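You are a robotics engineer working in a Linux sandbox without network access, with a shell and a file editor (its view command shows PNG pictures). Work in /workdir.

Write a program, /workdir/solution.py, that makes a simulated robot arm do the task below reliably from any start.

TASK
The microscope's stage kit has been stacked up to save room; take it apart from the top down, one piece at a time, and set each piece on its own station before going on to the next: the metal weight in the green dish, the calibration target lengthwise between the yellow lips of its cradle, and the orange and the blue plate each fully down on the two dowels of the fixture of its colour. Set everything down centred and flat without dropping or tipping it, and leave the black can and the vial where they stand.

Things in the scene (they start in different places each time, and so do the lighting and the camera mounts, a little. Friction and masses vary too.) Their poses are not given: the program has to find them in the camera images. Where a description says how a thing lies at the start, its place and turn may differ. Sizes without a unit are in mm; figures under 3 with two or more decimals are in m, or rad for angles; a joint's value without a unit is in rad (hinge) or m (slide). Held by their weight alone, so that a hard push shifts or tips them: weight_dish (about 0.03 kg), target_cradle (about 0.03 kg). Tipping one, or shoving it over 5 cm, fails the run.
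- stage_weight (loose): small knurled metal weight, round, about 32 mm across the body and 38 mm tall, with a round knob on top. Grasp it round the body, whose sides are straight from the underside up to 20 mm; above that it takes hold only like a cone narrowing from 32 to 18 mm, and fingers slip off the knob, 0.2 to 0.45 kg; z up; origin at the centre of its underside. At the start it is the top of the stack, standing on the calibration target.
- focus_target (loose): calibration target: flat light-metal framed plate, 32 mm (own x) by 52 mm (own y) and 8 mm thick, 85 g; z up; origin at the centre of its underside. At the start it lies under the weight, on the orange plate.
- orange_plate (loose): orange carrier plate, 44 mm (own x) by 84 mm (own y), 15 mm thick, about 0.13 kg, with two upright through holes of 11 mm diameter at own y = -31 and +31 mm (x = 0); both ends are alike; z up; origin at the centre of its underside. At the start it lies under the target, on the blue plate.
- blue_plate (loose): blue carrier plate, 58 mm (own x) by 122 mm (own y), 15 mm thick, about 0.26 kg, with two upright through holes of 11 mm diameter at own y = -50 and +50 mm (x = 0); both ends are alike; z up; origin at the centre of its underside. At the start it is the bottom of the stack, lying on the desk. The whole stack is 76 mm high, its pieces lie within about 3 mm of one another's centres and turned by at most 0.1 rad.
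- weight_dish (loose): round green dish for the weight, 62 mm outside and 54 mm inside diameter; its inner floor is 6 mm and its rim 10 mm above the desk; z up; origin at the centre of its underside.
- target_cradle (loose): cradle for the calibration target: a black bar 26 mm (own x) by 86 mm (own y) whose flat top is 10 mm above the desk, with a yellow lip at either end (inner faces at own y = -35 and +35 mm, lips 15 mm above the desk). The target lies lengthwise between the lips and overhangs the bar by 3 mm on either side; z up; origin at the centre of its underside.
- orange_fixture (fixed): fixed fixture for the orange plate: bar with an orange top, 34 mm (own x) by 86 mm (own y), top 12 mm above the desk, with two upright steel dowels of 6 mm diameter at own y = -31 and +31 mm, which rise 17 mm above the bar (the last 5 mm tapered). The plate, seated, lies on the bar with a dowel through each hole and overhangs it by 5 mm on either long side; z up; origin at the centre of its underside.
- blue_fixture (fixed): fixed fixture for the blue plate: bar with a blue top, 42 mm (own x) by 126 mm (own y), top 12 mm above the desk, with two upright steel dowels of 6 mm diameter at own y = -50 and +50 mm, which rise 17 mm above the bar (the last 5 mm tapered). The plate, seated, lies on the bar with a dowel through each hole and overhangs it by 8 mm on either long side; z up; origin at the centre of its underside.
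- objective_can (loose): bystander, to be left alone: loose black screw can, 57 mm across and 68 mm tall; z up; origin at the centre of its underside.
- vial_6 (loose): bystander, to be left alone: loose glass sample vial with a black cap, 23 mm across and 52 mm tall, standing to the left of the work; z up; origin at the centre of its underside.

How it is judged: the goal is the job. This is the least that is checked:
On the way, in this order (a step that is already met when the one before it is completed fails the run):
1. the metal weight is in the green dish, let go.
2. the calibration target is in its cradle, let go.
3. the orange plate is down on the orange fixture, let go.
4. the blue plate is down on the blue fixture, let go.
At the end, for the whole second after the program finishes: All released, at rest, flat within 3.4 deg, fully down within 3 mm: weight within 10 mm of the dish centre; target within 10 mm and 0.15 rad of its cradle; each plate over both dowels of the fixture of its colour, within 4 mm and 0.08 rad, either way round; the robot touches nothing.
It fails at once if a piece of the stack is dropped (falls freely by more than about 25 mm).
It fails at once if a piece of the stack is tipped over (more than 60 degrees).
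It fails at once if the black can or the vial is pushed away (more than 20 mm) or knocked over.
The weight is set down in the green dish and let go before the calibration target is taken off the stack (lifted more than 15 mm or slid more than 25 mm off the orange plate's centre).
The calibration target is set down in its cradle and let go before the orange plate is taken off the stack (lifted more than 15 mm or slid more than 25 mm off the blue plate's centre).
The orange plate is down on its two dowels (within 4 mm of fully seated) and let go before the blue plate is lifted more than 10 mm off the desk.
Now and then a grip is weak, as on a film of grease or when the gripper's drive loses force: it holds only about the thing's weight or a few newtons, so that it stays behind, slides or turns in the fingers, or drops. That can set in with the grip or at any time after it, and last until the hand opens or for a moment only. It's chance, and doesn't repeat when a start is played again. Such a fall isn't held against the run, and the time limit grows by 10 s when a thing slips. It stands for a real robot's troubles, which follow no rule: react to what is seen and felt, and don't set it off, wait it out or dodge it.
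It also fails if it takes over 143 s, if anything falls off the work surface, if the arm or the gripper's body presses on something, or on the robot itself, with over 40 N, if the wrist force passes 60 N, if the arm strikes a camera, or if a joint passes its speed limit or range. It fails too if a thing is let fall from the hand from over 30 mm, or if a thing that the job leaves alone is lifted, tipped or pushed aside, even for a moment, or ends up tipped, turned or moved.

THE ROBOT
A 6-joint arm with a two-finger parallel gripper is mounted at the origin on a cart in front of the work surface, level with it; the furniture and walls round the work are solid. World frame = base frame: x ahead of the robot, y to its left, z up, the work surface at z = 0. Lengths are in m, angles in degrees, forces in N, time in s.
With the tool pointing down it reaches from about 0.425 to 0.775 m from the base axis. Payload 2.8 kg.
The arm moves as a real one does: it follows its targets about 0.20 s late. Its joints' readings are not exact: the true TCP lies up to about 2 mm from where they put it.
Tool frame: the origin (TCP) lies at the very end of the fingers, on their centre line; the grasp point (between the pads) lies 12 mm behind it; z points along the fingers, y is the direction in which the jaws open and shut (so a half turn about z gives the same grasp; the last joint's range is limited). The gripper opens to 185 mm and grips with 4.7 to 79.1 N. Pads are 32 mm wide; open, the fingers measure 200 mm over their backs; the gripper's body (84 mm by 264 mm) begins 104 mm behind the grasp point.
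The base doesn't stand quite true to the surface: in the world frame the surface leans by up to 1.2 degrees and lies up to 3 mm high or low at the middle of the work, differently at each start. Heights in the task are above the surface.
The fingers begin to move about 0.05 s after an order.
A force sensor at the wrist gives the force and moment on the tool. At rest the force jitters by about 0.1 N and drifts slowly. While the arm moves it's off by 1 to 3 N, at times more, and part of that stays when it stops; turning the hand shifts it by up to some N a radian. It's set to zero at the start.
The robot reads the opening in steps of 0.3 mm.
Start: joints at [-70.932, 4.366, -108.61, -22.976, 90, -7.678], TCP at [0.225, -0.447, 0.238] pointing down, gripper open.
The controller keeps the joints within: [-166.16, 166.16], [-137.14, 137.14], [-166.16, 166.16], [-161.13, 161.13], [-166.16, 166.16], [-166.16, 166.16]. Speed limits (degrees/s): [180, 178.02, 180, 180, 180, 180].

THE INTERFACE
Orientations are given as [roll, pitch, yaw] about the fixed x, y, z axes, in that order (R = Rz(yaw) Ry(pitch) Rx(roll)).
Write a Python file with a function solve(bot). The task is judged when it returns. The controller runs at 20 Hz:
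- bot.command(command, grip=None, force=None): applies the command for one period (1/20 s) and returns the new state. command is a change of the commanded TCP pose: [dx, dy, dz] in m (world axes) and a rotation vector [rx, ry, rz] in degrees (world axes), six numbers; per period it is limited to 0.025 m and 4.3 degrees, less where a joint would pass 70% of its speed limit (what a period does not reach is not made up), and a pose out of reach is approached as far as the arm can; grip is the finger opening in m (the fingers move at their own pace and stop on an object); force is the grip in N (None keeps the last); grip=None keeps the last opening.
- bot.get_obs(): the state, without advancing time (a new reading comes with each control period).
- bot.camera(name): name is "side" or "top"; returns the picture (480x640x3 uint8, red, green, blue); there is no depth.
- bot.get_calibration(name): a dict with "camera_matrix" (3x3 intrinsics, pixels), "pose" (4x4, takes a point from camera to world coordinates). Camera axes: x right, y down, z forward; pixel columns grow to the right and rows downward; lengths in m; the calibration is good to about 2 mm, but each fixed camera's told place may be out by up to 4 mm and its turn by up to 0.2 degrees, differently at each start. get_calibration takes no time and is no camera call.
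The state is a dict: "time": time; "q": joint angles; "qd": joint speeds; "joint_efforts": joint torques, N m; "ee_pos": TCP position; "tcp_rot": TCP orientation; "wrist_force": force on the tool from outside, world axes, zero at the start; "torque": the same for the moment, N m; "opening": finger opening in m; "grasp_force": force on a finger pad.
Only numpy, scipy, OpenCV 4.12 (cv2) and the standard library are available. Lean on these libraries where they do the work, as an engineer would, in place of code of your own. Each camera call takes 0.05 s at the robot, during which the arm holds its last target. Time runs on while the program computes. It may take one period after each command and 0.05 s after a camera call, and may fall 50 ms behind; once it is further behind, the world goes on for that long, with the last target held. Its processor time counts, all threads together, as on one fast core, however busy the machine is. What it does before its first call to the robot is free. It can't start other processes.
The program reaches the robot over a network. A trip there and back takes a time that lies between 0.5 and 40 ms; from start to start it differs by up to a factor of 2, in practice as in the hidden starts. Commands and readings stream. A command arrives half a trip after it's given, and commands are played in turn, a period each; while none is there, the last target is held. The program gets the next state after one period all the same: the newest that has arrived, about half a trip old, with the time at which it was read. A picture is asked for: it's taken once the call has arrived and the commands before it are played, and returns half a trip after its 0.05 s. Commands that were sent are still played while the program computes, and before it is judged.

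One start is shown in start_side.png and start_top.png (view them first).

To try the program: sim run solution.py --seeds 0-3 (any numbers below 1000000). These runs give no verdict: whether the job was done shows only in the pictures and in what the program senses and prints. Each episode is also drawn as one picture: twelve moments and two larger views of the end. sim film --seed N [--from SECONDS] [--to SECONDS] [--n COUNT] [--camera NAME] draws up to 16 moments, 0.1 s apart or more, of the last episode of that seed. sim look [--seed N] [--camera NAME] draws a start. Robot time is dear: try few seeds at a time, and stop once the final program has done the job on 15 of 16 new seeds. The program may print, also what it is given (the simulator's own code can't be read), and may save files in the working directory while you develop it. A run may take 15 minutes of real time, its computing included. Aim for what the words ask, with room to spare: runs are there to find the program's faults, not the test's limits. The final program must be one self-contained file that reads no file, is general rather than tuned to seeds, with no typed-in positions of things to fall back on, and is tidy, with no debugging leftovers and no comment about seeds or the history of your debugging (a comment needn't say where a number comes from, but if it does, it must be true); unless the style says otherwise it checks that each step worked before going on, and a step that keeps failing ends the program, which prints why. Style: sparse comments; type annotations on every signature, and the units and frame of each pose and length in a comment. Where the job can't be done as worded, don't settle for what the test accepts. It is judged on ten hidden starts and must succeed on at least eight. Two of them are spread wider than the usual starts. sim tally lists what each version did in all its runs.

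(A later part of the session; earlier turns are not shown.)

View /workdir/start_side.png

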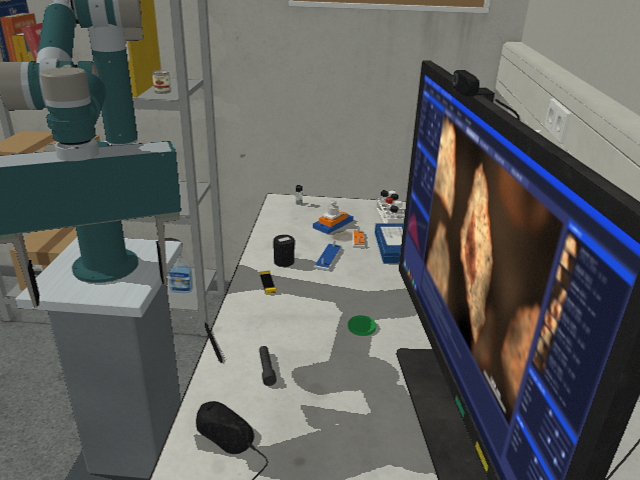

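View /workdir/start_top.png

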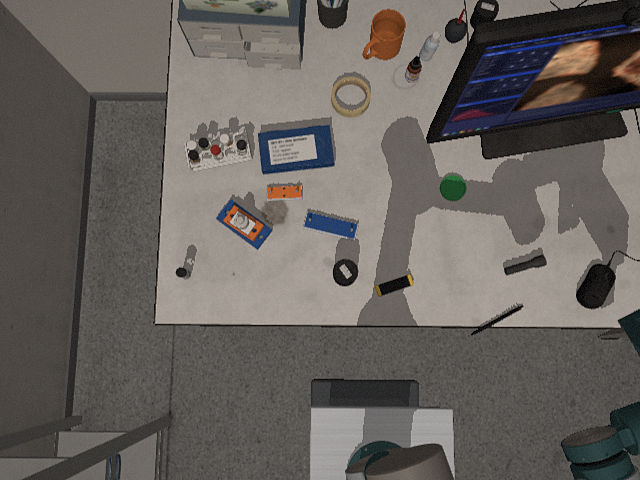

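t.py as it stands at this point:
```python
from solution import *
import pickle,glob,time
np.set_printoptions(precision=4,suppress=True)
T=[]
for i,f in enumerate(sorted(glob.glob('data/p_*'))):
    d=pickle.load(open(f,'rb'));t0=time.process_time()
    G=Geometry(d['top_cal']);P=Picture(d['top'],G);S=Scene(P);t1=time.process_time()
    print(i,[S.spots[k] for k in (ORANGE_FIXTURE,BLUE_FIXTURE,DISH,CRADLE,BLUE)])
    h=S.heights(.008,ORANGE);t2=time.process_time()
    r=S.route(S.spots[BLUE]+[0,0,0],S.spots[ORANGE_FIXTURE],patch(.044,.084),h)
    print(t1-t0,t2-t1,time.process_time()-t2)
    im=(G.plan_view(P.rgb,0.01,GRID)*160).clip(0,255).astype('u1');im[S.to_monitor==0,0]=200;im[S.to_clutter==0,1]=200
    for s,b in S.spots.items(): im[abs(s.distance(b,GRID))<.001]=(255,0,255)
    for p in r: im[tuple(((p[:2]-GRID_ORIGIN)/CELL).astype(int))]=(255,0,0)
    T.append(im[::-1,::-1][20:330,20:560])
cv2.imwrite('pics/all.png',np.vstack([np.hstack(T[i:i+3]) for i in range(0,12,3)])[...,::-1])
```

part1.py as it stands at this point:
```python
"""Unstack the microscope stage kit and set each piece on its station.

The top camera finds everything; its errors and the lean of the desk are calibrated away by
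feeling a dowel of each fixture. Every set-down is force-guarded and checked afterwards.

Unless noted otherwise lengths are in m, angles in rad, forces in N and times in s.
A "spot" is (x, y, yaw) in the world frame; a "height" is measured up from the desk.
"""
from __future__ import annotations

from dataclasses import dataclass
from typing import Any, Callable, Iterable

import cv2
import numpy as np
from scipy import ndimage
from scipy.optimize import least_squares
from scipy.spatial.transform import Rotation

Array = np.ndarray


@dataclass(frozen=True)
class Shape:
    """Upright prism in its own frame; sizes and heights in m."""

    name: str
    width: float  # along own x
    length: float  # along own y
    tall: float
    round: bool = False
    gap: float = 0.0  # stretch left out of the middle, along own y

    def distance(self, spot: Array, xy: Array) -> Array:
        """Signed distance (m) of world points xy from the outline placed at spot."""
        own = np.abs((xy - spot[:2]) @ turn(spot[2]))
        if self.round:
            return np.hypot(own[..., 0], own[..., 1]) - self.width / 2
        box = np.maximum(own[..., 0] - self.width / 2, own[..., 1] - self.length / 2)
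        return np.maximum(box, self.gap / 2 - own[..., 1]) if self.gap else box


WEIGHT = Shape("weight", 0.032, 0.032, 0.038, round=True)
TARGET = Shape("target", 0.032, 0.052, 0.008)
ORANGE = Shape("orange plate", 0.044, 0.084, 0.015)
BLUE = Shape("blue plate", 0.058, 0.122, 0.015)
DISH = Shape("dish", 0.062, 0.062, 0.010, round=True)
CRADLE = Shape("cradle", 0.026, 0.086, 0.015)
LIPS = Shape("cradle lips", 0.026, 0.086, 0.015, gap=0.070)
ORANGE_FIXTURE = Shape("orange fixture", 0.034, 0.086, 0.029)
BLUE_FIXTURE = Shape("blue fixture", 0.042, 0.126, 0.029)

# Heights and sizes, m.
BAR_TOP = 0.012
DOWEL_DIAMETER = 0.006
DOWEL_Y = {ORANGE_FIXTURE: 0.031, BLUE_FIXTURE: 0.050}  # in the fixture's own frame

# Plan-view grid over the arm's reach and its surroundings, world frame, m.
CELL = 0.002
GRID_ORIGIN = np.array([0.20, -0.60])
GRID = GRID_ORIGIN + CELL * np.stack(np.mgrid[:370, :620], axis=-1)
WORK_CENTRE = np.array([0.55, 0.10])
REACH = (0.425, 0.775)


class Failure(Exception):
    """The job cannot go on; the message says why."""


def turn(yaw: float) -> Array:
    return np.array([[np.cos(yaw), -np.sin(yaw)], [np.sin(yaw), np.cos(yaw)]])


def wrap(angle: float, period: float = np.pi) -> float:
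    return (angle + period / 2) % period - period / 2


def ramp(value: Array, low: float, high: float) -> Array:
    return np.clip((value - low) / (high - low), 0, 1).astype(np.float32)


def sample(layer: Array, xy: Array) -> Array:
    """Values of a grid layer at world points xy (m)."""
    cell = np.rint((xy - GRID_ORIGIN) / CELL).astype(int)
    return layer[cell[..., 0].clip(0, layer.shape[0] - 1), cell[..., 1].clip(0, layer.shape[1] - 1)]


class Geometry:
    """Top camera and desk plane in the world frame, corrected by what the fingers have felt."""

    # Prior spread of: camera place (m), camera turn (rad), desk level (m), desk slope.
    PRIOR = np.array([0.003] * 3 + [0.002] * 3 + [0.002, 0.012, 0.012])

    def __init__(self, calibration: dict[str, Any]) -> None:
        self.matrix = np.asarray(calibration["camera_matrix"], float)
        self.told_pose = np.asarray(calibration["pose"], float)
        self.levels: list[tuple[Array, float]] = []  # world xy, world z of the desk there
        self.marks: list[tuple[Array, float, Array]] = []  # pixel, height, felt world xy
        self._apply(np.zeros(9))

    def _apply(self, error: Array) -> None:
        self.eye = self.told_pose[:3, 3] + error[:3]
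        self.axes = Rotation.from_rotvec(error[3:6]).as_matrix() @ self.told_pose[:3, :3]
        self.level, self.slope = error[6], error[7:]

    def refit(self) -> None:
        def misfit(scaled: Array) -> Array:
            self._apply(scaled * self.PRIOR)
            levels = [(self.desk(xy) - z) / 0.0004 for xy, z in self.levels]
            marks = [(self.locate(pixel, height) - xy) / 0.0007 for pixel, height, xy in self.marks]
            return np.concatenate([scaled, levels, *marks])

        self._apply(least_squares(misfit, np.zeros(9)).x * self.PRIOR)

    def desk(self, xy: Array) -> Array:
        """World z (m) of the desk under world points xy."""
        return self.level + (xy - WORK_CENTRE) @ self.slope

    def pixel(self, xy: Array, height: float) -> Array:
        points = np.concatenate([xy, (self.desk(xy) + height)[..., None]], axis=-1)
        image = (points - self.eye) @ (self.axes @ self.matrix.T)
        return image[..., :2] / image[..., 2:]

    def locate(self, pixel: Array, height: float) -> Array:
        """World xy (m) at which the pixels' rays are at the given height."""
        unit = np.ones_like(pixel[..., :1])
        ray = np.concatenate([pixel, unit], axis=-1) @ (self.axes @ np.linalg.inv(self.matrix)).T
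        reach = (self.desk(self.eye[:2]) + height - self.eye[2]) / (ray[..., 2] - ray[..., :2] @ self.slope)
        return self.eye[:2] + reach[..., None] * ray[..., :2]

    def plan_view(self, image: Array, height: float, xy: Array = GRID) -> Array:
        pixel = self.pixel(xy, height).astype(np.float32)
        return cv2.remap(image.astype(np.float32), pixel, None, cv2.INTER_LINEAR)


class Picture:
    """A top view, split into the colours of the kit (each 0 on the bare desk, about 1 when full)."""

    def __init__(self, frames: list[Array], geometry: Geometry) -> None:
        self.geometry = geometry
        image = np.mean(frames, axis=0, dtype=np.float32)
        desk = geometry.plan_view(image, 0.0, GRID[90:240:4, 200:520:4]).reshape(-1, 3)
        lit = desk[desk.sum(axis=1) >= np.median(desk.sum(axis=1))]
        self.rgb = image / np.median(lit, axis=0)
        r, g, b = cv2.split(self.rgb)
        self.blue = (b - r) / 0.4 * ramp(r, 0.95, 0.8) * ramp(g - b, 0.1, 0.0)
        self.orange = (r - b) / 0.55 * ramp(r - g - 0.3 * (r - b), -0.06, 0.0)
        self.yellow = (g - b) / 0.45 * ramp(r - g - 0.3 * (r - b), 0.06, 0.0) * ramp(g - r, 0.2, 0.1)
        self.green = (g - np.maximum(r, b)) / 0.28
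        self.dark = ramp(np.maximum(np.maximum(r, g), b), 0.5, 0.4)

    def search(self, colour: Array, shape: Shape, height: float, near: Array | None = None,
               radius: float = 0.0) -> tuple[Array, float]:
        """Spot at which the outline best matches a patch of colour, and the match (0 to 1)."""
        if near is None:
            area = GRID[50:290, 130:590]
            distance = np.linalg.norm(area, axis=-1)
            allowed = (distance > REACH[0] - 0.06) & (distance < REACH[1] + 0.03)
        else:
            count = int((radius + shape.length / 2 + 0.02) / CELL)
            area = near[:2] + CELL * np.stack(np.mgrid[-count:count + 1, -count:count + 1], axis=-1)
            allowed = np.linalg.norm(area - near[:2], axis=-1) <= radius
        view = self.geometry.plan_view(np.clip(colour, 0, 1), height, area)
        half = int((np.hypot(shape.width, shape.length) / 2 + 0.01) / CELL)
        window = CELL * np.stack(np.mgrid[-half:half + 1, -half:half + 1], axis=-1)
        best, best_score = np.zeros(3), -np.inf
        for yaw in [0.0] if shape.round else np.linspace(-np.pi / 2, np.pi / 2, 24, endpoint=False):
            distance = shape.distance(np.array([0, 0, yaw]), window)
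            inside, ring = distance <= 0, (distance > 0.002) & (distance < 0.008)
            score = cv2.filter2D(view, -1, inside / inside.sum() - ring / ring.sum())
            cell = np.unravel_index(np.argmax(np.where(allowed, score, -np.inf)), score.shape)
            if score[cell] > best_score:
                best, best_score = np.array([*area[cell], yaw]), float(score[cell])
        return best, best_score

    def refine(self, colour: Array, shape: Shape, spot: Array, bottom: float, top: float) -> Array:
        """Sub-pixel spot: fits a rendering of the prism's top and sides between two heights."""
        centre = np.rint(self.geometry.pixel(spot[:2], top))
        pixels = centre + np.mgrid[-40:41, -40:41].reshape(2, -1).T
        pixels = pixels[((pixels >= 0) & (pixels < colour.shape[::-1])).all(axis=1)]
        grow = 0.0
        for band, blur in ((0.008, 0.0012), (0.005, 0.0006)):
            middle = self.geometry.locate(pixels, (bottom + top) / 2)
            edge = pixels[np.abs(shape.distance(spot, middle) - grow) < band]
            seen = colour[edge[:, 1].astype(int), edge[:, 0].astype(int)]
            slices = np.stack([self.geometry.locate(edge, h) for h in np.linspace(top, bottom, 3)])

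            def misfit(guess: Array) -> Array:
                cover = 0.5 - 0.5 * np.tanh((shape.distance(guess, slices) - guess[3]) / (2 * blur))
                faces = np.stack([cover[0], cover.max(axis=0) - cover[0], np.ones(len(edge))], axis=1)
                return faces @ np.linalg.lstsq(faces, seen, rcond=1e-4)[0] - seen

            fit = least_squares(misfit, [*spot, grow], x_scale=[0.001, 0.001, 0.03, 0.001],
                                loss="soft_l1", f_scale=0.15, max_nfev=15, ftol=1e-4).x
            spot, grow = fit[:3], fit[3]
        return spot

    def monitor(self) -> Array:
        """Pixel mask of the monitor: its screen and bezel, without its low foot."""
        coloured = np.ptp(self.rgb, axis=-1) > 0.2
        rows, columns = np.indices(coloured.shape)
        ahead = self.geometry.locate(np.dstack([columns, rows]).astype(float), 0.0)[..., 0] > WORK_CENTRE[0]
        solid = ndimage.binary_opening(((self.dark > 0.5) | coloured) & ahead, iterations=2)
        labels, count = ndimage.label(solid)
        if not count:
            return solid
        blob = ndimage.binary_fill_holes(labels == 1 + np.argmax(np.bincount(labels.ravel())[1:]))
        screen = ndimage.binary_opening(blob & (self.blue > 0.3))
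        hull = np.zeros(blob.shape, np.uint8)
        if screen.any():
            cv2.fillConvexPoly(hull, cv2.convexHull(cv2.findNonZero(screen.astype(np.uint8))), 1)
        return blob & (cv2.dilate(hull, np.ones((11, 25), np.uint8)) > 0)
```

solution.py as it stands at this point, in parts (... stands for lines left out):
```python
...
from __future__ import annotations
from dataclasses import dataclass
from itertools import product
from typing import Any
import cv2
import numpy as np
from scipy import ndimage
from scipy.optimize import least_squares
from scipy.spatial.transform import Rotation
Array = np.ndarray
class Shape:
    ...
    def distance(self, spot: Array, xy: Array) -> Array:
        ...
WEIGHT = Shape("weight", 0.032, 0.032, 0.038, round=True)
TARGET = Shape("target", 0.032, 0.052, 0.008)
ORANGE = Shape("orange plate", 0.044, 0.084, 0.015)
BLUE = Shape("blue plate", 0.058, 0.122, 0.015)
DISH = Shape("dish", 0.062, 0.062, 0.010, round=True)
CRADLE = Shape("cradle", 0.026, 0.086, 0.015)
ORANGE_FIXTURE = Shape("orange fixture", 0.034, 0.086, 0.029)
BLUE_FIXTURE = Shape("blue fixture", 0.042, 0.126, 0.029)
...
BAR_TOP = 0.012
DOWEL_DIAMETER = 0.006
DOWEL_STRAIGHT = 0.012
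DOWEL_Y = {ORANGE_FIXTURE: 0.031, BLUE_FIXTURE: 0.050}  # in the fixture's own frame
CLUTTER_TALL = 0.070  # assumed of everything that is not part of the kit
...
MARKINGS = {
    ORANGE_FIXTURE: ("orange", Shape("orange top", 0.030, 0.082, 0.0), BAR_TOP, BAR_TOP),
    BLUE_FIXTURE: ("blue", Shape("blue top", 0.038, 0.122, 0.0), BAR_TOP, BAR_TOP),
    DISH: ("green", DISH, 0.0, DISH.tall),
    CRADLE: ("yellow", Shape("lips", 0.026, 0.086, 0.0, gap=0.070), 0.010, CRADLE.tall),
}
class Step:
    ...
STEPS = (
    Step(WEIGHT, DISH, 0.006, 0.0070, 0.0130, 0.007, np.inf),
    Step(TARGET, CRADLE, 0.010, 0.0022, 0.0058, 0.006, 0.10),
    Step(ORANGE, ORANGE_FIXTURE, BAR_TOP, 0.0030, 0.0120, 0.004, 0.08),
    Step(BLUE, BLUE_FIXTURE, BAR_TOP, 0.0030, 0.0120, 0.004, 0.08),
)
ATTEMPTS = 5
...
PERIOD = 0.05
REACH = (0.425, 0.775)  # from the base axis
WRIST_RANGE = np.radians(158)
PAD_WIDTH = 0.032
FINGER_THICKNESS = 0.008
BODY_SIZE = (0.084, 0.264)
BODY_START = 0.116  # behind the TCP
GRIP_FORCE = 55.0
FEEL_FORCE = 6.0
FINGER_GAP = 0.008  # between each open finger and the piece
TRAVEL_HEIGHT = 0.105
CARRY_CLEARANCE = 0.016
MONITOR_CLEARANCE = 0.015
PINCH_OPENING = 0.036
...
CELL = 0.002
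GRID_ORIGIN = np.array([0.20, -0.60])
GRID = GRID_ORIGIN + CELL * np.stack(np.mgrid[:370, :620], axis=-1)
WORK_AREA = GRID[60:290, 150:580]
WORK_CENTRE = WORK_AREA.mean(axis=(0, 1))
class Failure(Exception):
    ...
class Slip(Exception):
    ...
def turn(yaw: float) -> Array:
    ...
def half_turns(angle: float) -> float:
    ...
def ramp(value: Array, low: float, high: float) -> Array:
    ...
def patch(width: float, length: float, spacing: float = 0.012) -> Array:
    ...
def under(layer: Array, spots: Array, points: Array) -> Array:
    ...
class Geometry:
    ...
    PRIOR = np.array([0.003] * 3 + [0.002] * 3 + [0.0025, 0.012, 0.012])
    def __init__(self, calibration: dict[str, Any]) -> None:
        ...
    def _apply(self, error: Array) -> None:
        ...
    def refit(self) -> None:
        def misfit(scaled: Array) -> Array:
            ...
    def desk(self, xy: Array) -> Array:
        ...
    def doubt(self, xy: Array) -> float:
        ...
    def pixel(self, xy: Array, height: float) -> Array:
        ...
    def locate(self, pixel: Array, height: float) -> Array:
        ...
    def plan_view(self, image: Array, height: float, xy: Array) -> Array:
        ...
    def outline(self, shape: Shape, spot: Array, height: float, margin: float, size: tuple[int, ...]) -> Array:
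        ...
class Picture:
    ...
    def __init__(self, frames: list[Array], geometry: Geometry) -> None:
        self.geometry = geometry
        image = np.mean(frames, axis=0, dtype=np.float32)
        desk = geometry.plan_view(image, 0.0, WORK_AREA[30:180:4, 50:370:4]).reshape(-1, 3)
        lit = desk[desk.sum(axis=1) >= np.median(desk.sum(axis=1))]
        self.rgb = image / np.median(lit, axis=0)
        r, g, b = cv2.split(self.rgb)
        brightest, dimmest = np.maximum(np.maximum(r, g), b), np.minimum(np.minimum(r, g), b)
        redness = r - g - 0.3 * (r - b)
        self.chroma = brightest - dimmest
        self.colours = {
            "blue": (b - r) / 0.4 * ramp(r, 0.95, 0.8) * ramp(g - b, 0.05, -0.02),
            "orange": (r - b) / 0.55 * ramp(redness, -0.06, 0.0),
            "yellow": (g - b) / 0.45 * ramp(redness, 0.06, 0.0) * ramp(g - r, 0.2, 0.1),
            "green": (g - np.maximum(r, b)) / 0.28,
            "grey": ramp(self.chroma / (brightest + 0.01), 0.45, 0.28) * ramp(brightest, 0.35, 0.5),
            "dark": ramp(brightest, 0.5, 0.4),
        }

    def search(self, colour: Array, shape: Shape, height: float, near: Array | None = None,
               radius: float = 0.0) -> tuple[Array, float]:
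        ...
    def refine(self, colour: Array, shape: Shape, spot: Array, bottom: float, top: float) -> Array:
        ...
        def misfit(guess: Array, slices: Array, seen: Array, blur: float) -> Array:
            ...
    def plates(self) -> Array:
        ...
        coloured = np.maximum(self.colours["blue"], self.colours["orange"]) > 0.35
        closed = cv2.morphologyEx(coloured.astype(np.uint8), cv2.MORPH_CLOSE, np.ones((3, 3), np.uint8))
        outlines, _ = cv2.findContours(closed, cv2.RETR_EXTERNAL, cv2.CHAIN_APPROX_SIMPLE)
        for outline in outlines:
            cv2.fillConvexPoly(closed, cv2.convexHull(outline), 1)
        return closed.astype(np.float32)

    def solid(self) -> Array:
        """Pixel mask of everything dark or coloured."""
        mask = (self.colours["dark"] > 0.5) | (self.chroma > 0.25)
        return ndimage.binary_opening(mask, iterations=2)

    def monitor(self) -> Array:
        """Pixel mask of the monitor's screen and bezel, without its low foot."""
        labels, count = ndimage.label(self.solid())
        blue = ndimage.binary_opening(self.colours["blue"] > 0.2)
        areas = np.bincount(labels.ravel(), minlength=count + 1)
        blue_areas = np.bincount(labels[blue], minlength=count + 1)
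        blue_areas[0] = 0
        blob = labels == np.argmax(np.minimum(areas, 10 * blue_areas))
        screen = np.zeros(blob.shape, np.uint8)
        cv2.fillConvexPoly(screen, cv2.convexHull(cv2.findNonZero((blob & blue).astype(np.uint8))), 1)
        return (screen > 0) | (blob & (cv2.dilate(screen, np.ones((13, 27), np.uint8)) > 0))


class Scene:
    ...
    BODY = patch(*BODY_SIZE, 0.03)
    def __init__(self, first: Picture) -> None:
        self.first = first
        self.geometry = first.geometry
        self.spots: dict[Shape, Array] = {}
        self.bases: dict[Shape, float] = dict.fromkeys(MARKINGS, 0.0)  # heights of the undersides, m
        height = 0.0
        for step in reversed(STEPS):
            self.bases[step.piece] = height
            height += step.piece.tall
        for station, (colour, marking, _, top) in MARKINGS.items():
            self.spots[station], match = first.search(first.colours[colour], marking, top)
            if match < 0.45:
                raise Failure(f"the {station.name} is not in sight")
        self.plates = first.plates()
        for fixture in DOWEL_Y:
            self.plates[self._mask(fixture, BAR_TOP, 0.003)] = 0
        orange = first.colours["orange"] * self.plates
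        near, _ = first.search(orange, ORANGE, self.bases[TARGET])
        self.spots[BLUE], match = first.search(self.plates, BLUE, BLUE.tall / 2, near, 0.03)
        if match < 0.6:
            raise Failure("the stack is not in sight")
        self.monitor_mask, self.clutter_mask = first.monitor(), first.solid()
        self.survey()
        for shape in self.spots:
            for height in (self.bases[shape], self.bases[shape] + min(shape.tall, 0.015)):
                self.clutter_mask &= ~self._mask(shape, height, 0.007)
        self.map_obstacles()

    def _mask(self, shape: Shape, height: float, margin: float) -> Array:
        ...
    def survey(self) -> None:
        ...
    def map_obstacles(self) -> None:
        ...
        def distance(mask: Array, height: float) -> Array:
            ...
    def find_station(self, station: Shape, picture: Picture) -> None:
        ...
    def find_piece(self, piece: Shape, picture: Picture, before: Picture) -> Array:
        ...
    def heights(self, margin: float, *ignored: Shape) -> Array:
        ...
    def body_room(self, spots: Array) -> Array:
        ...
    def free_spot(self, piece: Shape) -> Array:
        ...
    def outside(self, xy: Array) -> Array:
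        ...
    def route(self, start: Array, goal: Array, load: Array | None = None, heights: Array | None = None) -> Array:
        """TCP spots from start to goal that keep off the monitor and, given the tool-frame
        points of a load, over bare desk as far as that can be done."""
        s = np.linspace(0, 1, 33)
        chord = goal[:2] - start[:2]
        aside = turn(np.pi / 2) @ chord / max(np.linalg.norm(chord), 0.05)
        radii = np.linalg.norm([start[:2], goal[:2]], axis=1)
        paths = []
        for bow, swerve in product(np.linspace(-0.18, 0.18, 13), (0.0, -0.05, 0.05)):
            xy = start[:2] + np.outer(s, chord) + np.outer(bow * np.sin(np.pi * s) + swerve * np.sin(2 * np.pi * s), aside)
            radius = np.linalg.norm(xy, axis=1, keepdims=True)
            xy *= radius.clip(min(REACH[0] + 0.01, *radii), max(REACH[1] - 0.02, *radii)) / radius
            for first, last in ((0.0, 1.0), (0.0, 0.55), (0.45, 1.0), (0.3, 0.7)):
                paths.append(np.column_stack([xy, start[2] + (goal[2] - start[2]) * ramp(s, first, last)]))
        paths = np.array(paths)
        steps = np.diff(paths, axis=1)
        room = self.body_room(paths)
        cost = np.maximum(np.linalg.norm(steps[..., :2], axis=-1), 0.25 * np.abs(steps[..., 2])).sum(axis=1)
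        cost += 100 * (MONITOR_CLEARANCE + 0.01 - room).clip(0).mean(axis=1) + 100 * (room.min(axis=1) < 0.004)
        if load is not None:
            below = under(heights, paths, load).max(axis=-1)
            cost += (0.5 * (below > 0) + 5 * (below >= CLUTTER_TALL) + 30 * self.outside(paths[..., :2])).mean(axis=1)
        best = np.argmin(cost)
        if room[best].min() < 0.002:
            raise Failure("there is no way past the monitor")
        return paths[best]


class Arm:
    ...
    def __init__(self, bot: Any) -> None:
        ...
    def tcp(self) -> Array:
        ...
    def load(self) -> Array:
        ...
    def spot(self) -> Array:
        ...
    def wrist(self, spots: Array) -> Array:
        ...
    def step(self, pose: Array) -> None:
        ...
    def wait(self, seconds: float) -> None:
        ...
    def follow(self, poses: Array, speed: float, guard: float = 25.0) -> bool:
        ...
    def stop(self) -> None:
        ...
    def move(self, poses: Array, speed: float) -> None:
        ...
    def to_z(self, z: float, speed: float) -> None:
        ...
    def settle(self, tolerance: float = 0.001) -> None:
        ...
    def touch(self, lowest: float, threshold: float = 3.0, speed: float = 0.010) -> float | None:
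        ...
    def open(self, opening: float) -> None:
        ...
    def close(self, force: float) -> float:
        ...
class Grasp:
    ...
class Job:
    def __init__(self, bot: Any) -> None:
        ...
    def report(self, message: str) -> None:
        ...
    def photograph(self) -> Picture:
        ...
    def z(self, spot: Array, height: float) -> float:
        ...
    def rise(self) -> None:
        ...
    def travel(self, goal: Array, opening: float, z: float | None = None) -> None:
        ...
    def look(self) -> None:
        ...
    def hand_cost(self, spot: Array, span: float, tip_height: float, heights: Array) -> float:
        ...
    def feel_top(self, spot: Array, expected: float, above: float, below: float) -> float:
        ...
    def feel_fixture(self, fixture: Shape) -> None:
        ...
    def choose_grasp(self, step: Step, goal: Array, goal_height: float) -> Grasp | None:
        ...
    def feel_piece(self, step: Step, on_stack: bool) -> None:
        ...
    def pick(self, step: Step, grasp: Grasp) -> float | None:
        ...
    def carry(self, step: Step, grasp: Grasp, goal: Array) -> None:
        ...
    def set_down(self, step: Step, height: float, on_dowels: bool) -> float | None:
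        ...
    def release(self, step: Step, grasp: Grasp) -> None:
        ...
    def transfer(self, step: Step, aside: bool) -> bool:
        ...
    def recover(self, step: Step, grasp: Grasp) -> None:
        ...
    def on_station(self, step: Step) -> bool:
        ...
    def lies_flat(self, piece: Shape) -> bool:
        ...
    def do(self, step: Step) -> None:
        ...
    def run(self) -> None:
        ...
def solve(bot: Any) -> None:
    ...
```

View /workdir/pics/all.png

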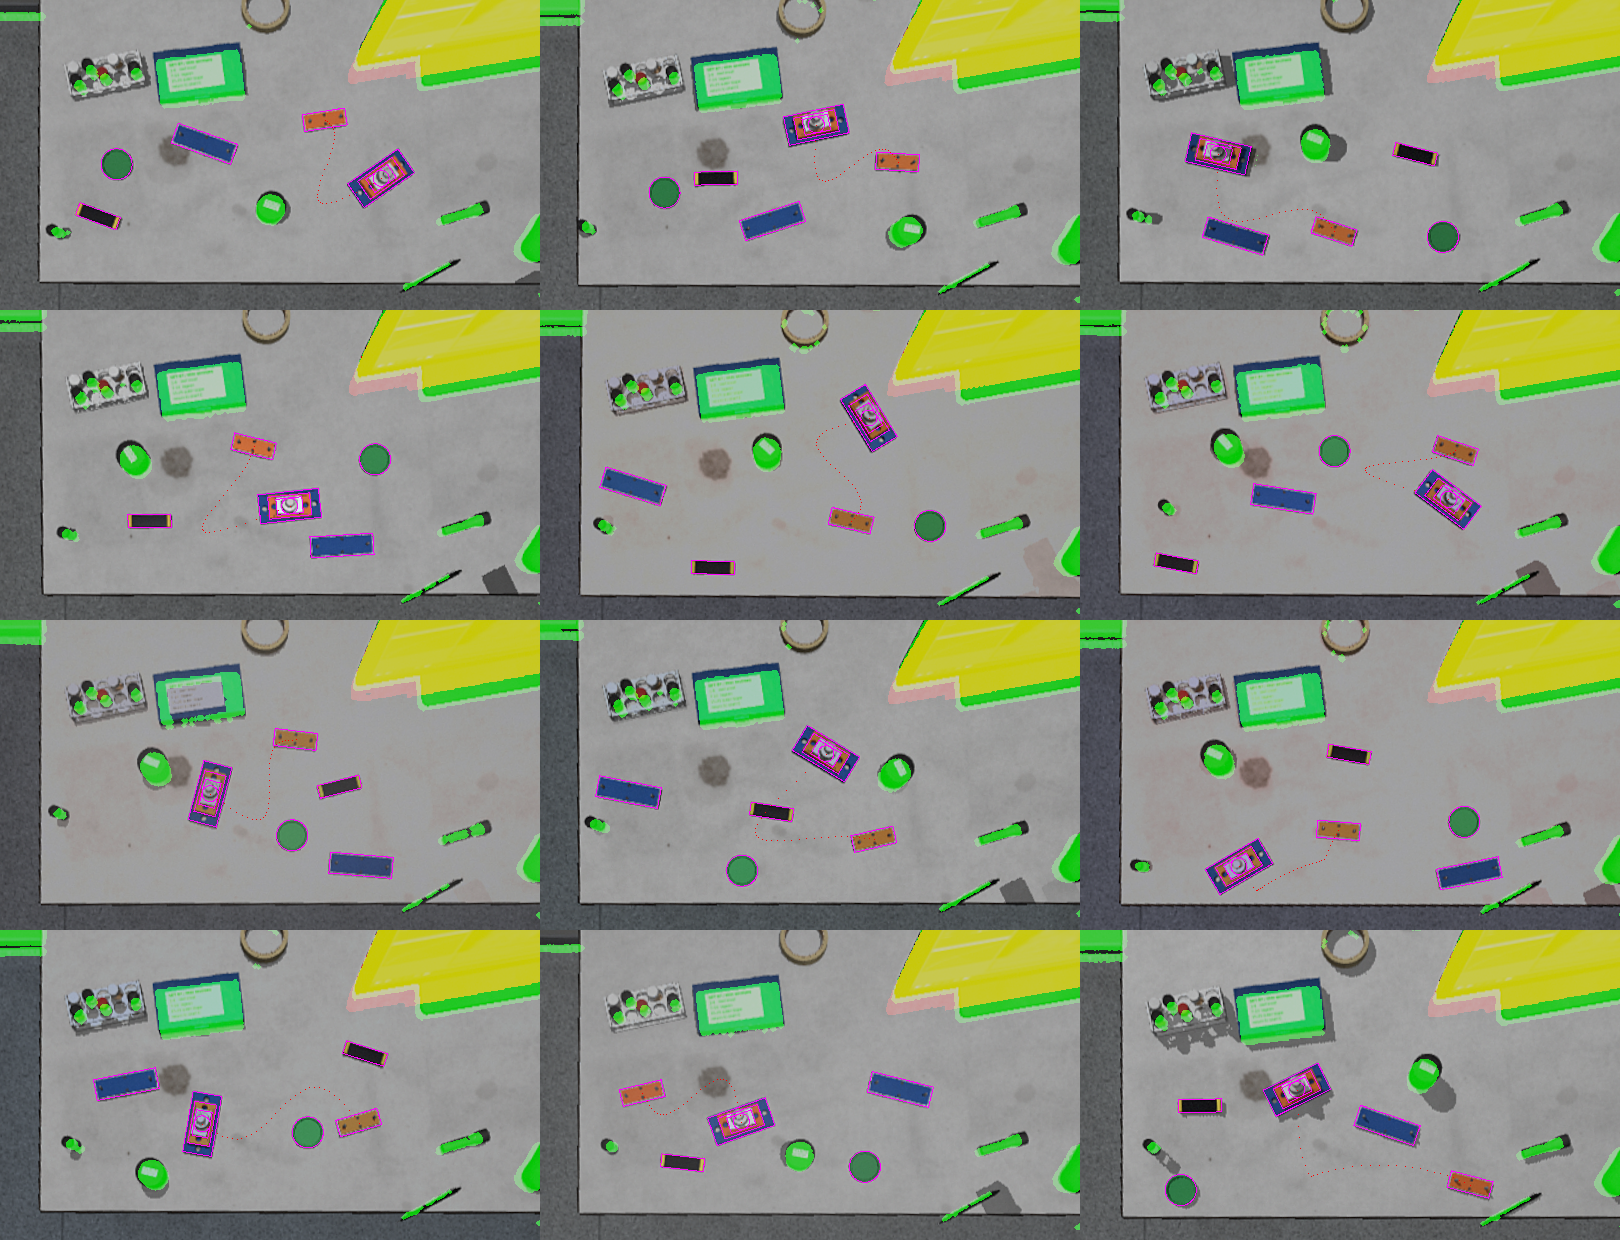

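```bash
cd /workdir; python3 - <<'E'
s=open('solution.py').read()
def rep(a,b):
    global s
    assert s.count(a)==1,a
    s=s.replace(a,b)
rep('''        cost = np.maximum(np.linalg.norm(steps[..., :2], axis=-1), 0.25 * np.abs(steps[..., 2])).sum(axis=1)
        cost += 100 * (MONITOR_CLEARANCE + 0.01 - room).clip(0).mean(axis=1) + 100 * (room.min(axis=1) < 0.004)
        if load is not None:
            below = under(heights, paths, load).max(axis=-1)
            cost += (0.5 * (below > 0) + 5 * (below >= CLUTTER_TALL) + 30 * self.outside(paths[..., :2])).mean(axis=1)
        best = np.argmin(cost)
''','''        lengths = np.maximum(np.linalg.norm(steps[..., :2], axis=-1), 0.25 * np.abs(steps[..., 2]))
        price = 1 + 500 * (MONITOR_CLEARANCE + 0.01 - room).clip(0)
        if load is not None:
            below = under(heights, paths, load).max(axis=-1)
            price += 2 * (below > 0) + 20 * (below >= CLUTTER_TALL) + 100 * self.outside(paths[..., :2])
        best = np.argmin((price[:, 1:] * lengths).sum(axis=1) + 100 * (room.min(axis=1) < 0.004))
''')
rep('''            "dark": ramp(brightest, 0.5, 0.4),
''','')
rep("        self.chroma = brightest - dimmest\n","        self.brightness, self.chroma = brightest, brightest - dimmest\n")
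rep('''    def solid(self) -> Array:
        """Pixel mask of everything dark or coloured."""
        mask = (self.colours["dark"] > 0.5) | (self.chroma > 0.25)
''','''    def solid(self, black: float) -> Array:
        """Pixel mask of everything coloured or nearly as dark as a given brightness, which no shadow is."""
        mask = (self.brightness < min(black + 0.18, 0.45)) | (self.chroma > 0.25)
''')
rep('def monitor(self) -> Array:','def monitor(self, solid: Array) -> Array:')
rep('ndimage.label(self.solid())','ndimage.label(solid)')
rep('''        self.monitor_mask, self.clutter_mask = first.monitor(), first.solid()
''','''        black = np.median(first.brightness[self._mask(CRADLE, 0.010, -0.008)])
        self.clutter_mask = first.solid(float(black))
        self.monitor_mask = first.monitor(self.clutter_mask)
''')
rep("np.ones((13, 27), np.uint8)","np.ones((9, 27), np.uint8)")
open('solution.py','w').write(s)
E
cat >> t.py <<'E'
    
E
sed -i 's/    print(t1-t0.*/    print("  monitor x at y=-.11,-.15,-.25,-.3",[round(.2+.002*np.argmin(S.to_monitor[:,int((y+.6)\/.002)]),3) for y in(-.11,-.15,-.25,-.3)])/; /print(i,\[S/d' t.py; python3 t.py | sed 's/np.float64//g'
cat > wrap.txt <<'E'

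_solve=solve
def solve(bot):
    import pickle,time,traceback
    log=[];pics=[];J={}
    class B:
        def command(s,c,g=None,f=None):
            o=bot.command(c,g,f);log.append((c,g,f,o));return o
        def get_obs(s):return bot.get_obs()
        def get_calibration(s,n):return bot.get_calibration(n)
        def camera(s,n):
            p=bot.camera(n);pics.append(p);return p
    j=None
    try:
        j=Job(B());key='%.0f_%.0f'%tuple(j.scene.spots[BLUE][:2]*1000);print('key',key)
        j.run()
    except Exception: traceback.print_exc(file=__import__('sys').stdout)
    g=j.geometry
    print('resid mm',[round(1e3*float(g.locate(p,BAR_TOP)@w-f),1) for p,w,f in g.pinches],[round(1e3*float(g.desk(a)-z),1) for a,z in g.levels],'slope',g.slope.round(4))
    pk=max(log,key=lambda l:np.linalg.norm(l[3]['wrist_force']))[3];print('peak',round(pk['time'],1),pk['wrist_force'].round(1))
    print('min room',min(float(j.scene.body_room(np.r_[l[3]['ee_pos'][:2],np.radians(l[3]['tcp_rot'][2])])) for l in log), 'q6',max(abs(l[3]['q'][5]) for l in log))
    pickle.dump(dict(log=log,pics=pics,cal=bot.get_calibration('top'),lv=g.levels,pn=g.pinches,side=bot.camera('side'),scal=bot.get_calibration('side'),spots={k.name:v for k,v in j.scene.spots.items()}),open('data/r_%s.pkl'%key,'wb'))
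E
cat solution.py wrap.txt > dev.py; sim run dev.py --seeds 0-1
```

```text
  monitor x at y=-.11,-.15,-.25,-.3 [(0.738), (0.74), (0.754), (0.762)]
  monitor x at y=-.11,-.15,-.25,-.3 [(0.732), (0.736), (0.75), (0.758)]
  monitor x at y=-.11,-.15,-.25,-.3 [(0.738), (0.74), (0.752), (0.76)]
  monitor x at y=-.11,-.15,-.25,-.3 [(0.734), (0.738), (0.75), (0.758)]
  monitor x at y=-.11,-.15,-.25,-.3 [(0.732), (0.734), (0.746), (0.754)]
  monitor x at y=-.11,-.15,-.25,-.3 [(0.732), (0.734), (0.746), (0.754)]
  monitor x at y=-.11,-.15,-.25,-.3 [(0.744), (0.744), (0.756), (0.766)]
  monitor x at y=-.11,-.15,-.25,-.3 [(0.736), (0.738), (0.75), (0.76)]
  monitor x at y=-.11,-.15,-.25,-.3 [(0.738), (0.736), (0.748), (0.756)]
  monitor x at y=-.11,-.15,-.25,-.3 [(0.74), (0.744), (0.758), (0.766)]
  monitor x at y=-.11,-.15,-.25,-.3 [(0.736), (0.738), (0.75), (0.758)]
  monitor x at y=-.11,-.15,-.25,-.3 [(0.732), (0.734), (0.746), (0.754)]
seed 0: ran (83.46 s, 1.02 s of it while the program computed)
  peaks (forces smoothed over 0.04 s; joint_speed as a share of its limit): {'wrist_N': 22.99, 'joint_speed': 0.51}
  printed:
    key 542_-163
       9.6 s  felt the blue fixture
      19.6 s  felt the orange fixture
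      32.7 s  set the weight down, +0.1 mm from the expected height
      35.8 s  the weight is on the dish, 3.4 mm off centre
      47.4 s  set the target down, +0.2 mm from the expected height
      50.6 s  the target is on the cradle, 2.0 mm off centre
      62.8 s  set the orange plate down, -0.2 mm from the expected height
      65.5 s  the orange plate is on the orange fixture, 2.4 mm off centre
      78.6 s  set the blue plate down, -0.1 mm from the expected height
      81.5 s  the blue plate is on the blue fixture, 2.7 mm off centre
      82.0 s  all four pieces are on their stations
    resid mm [0.1, -0.0, -0.1, 0.0] [-0.2, 0.1, -0.0] slope [0.0001 0.0107]
    peak 14.7 [-20.3  -1.3  18. ]
    min room 0.014787600375711918 q6 144.41035481648876
seed 1: ran (6.65 s, 0.63 s of it while the program computed)
  peaks (forces smoothed over 0.04 s; joint_speed as a share of its limit): {'wrist_N': 30.05, 'joint_speed': 0.31}
  printed:
    key 649_46
    Traceback (most recent call last):
      File "/workdir/dev.py", line 905, in solve
        j.run()
        ~~~~~^^
      File "/workdir/dev.py", line 877, in run
        self.feel_fixture(fixture)
        ~~~~~~~~~~~~~~~~~^^^^^^^^^
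      File "/workdir/dev.py", line 659, in feel_fixture
        arm.to_z(bar + 0.004, 0.05)
        ~~~~~~~~^^^^^^^^^^^^^^^^^^^
      File "/workdir/dev.py", line 523, in to_z
        self.move(np.array([*self.pose[:2], z, self.pose[3]]), speed)
        ~~~~~~~~~^^^^^^^^^^^^^^^^^^^^^^^^^^^^^^^^^^^^^^^^^^^^^^^^^^^^
      File "/workdir/dev.py", line 520, in move
        raise Failure("the hand met an obstacle")
    program.Failure: the hand met an obstacle
    resid mm [] [-1.4] slope [0. 0.]
    peak 5.1 [-13.9   2.3  26.9]
    min room 0.18699537217617035 q6 15.715393769824484
seed 0 drawn, picture: /workdir/pics/film_15_0.png
seed 1 drawn, picture: /workdir/pics/film_15_1.png
2 run
```

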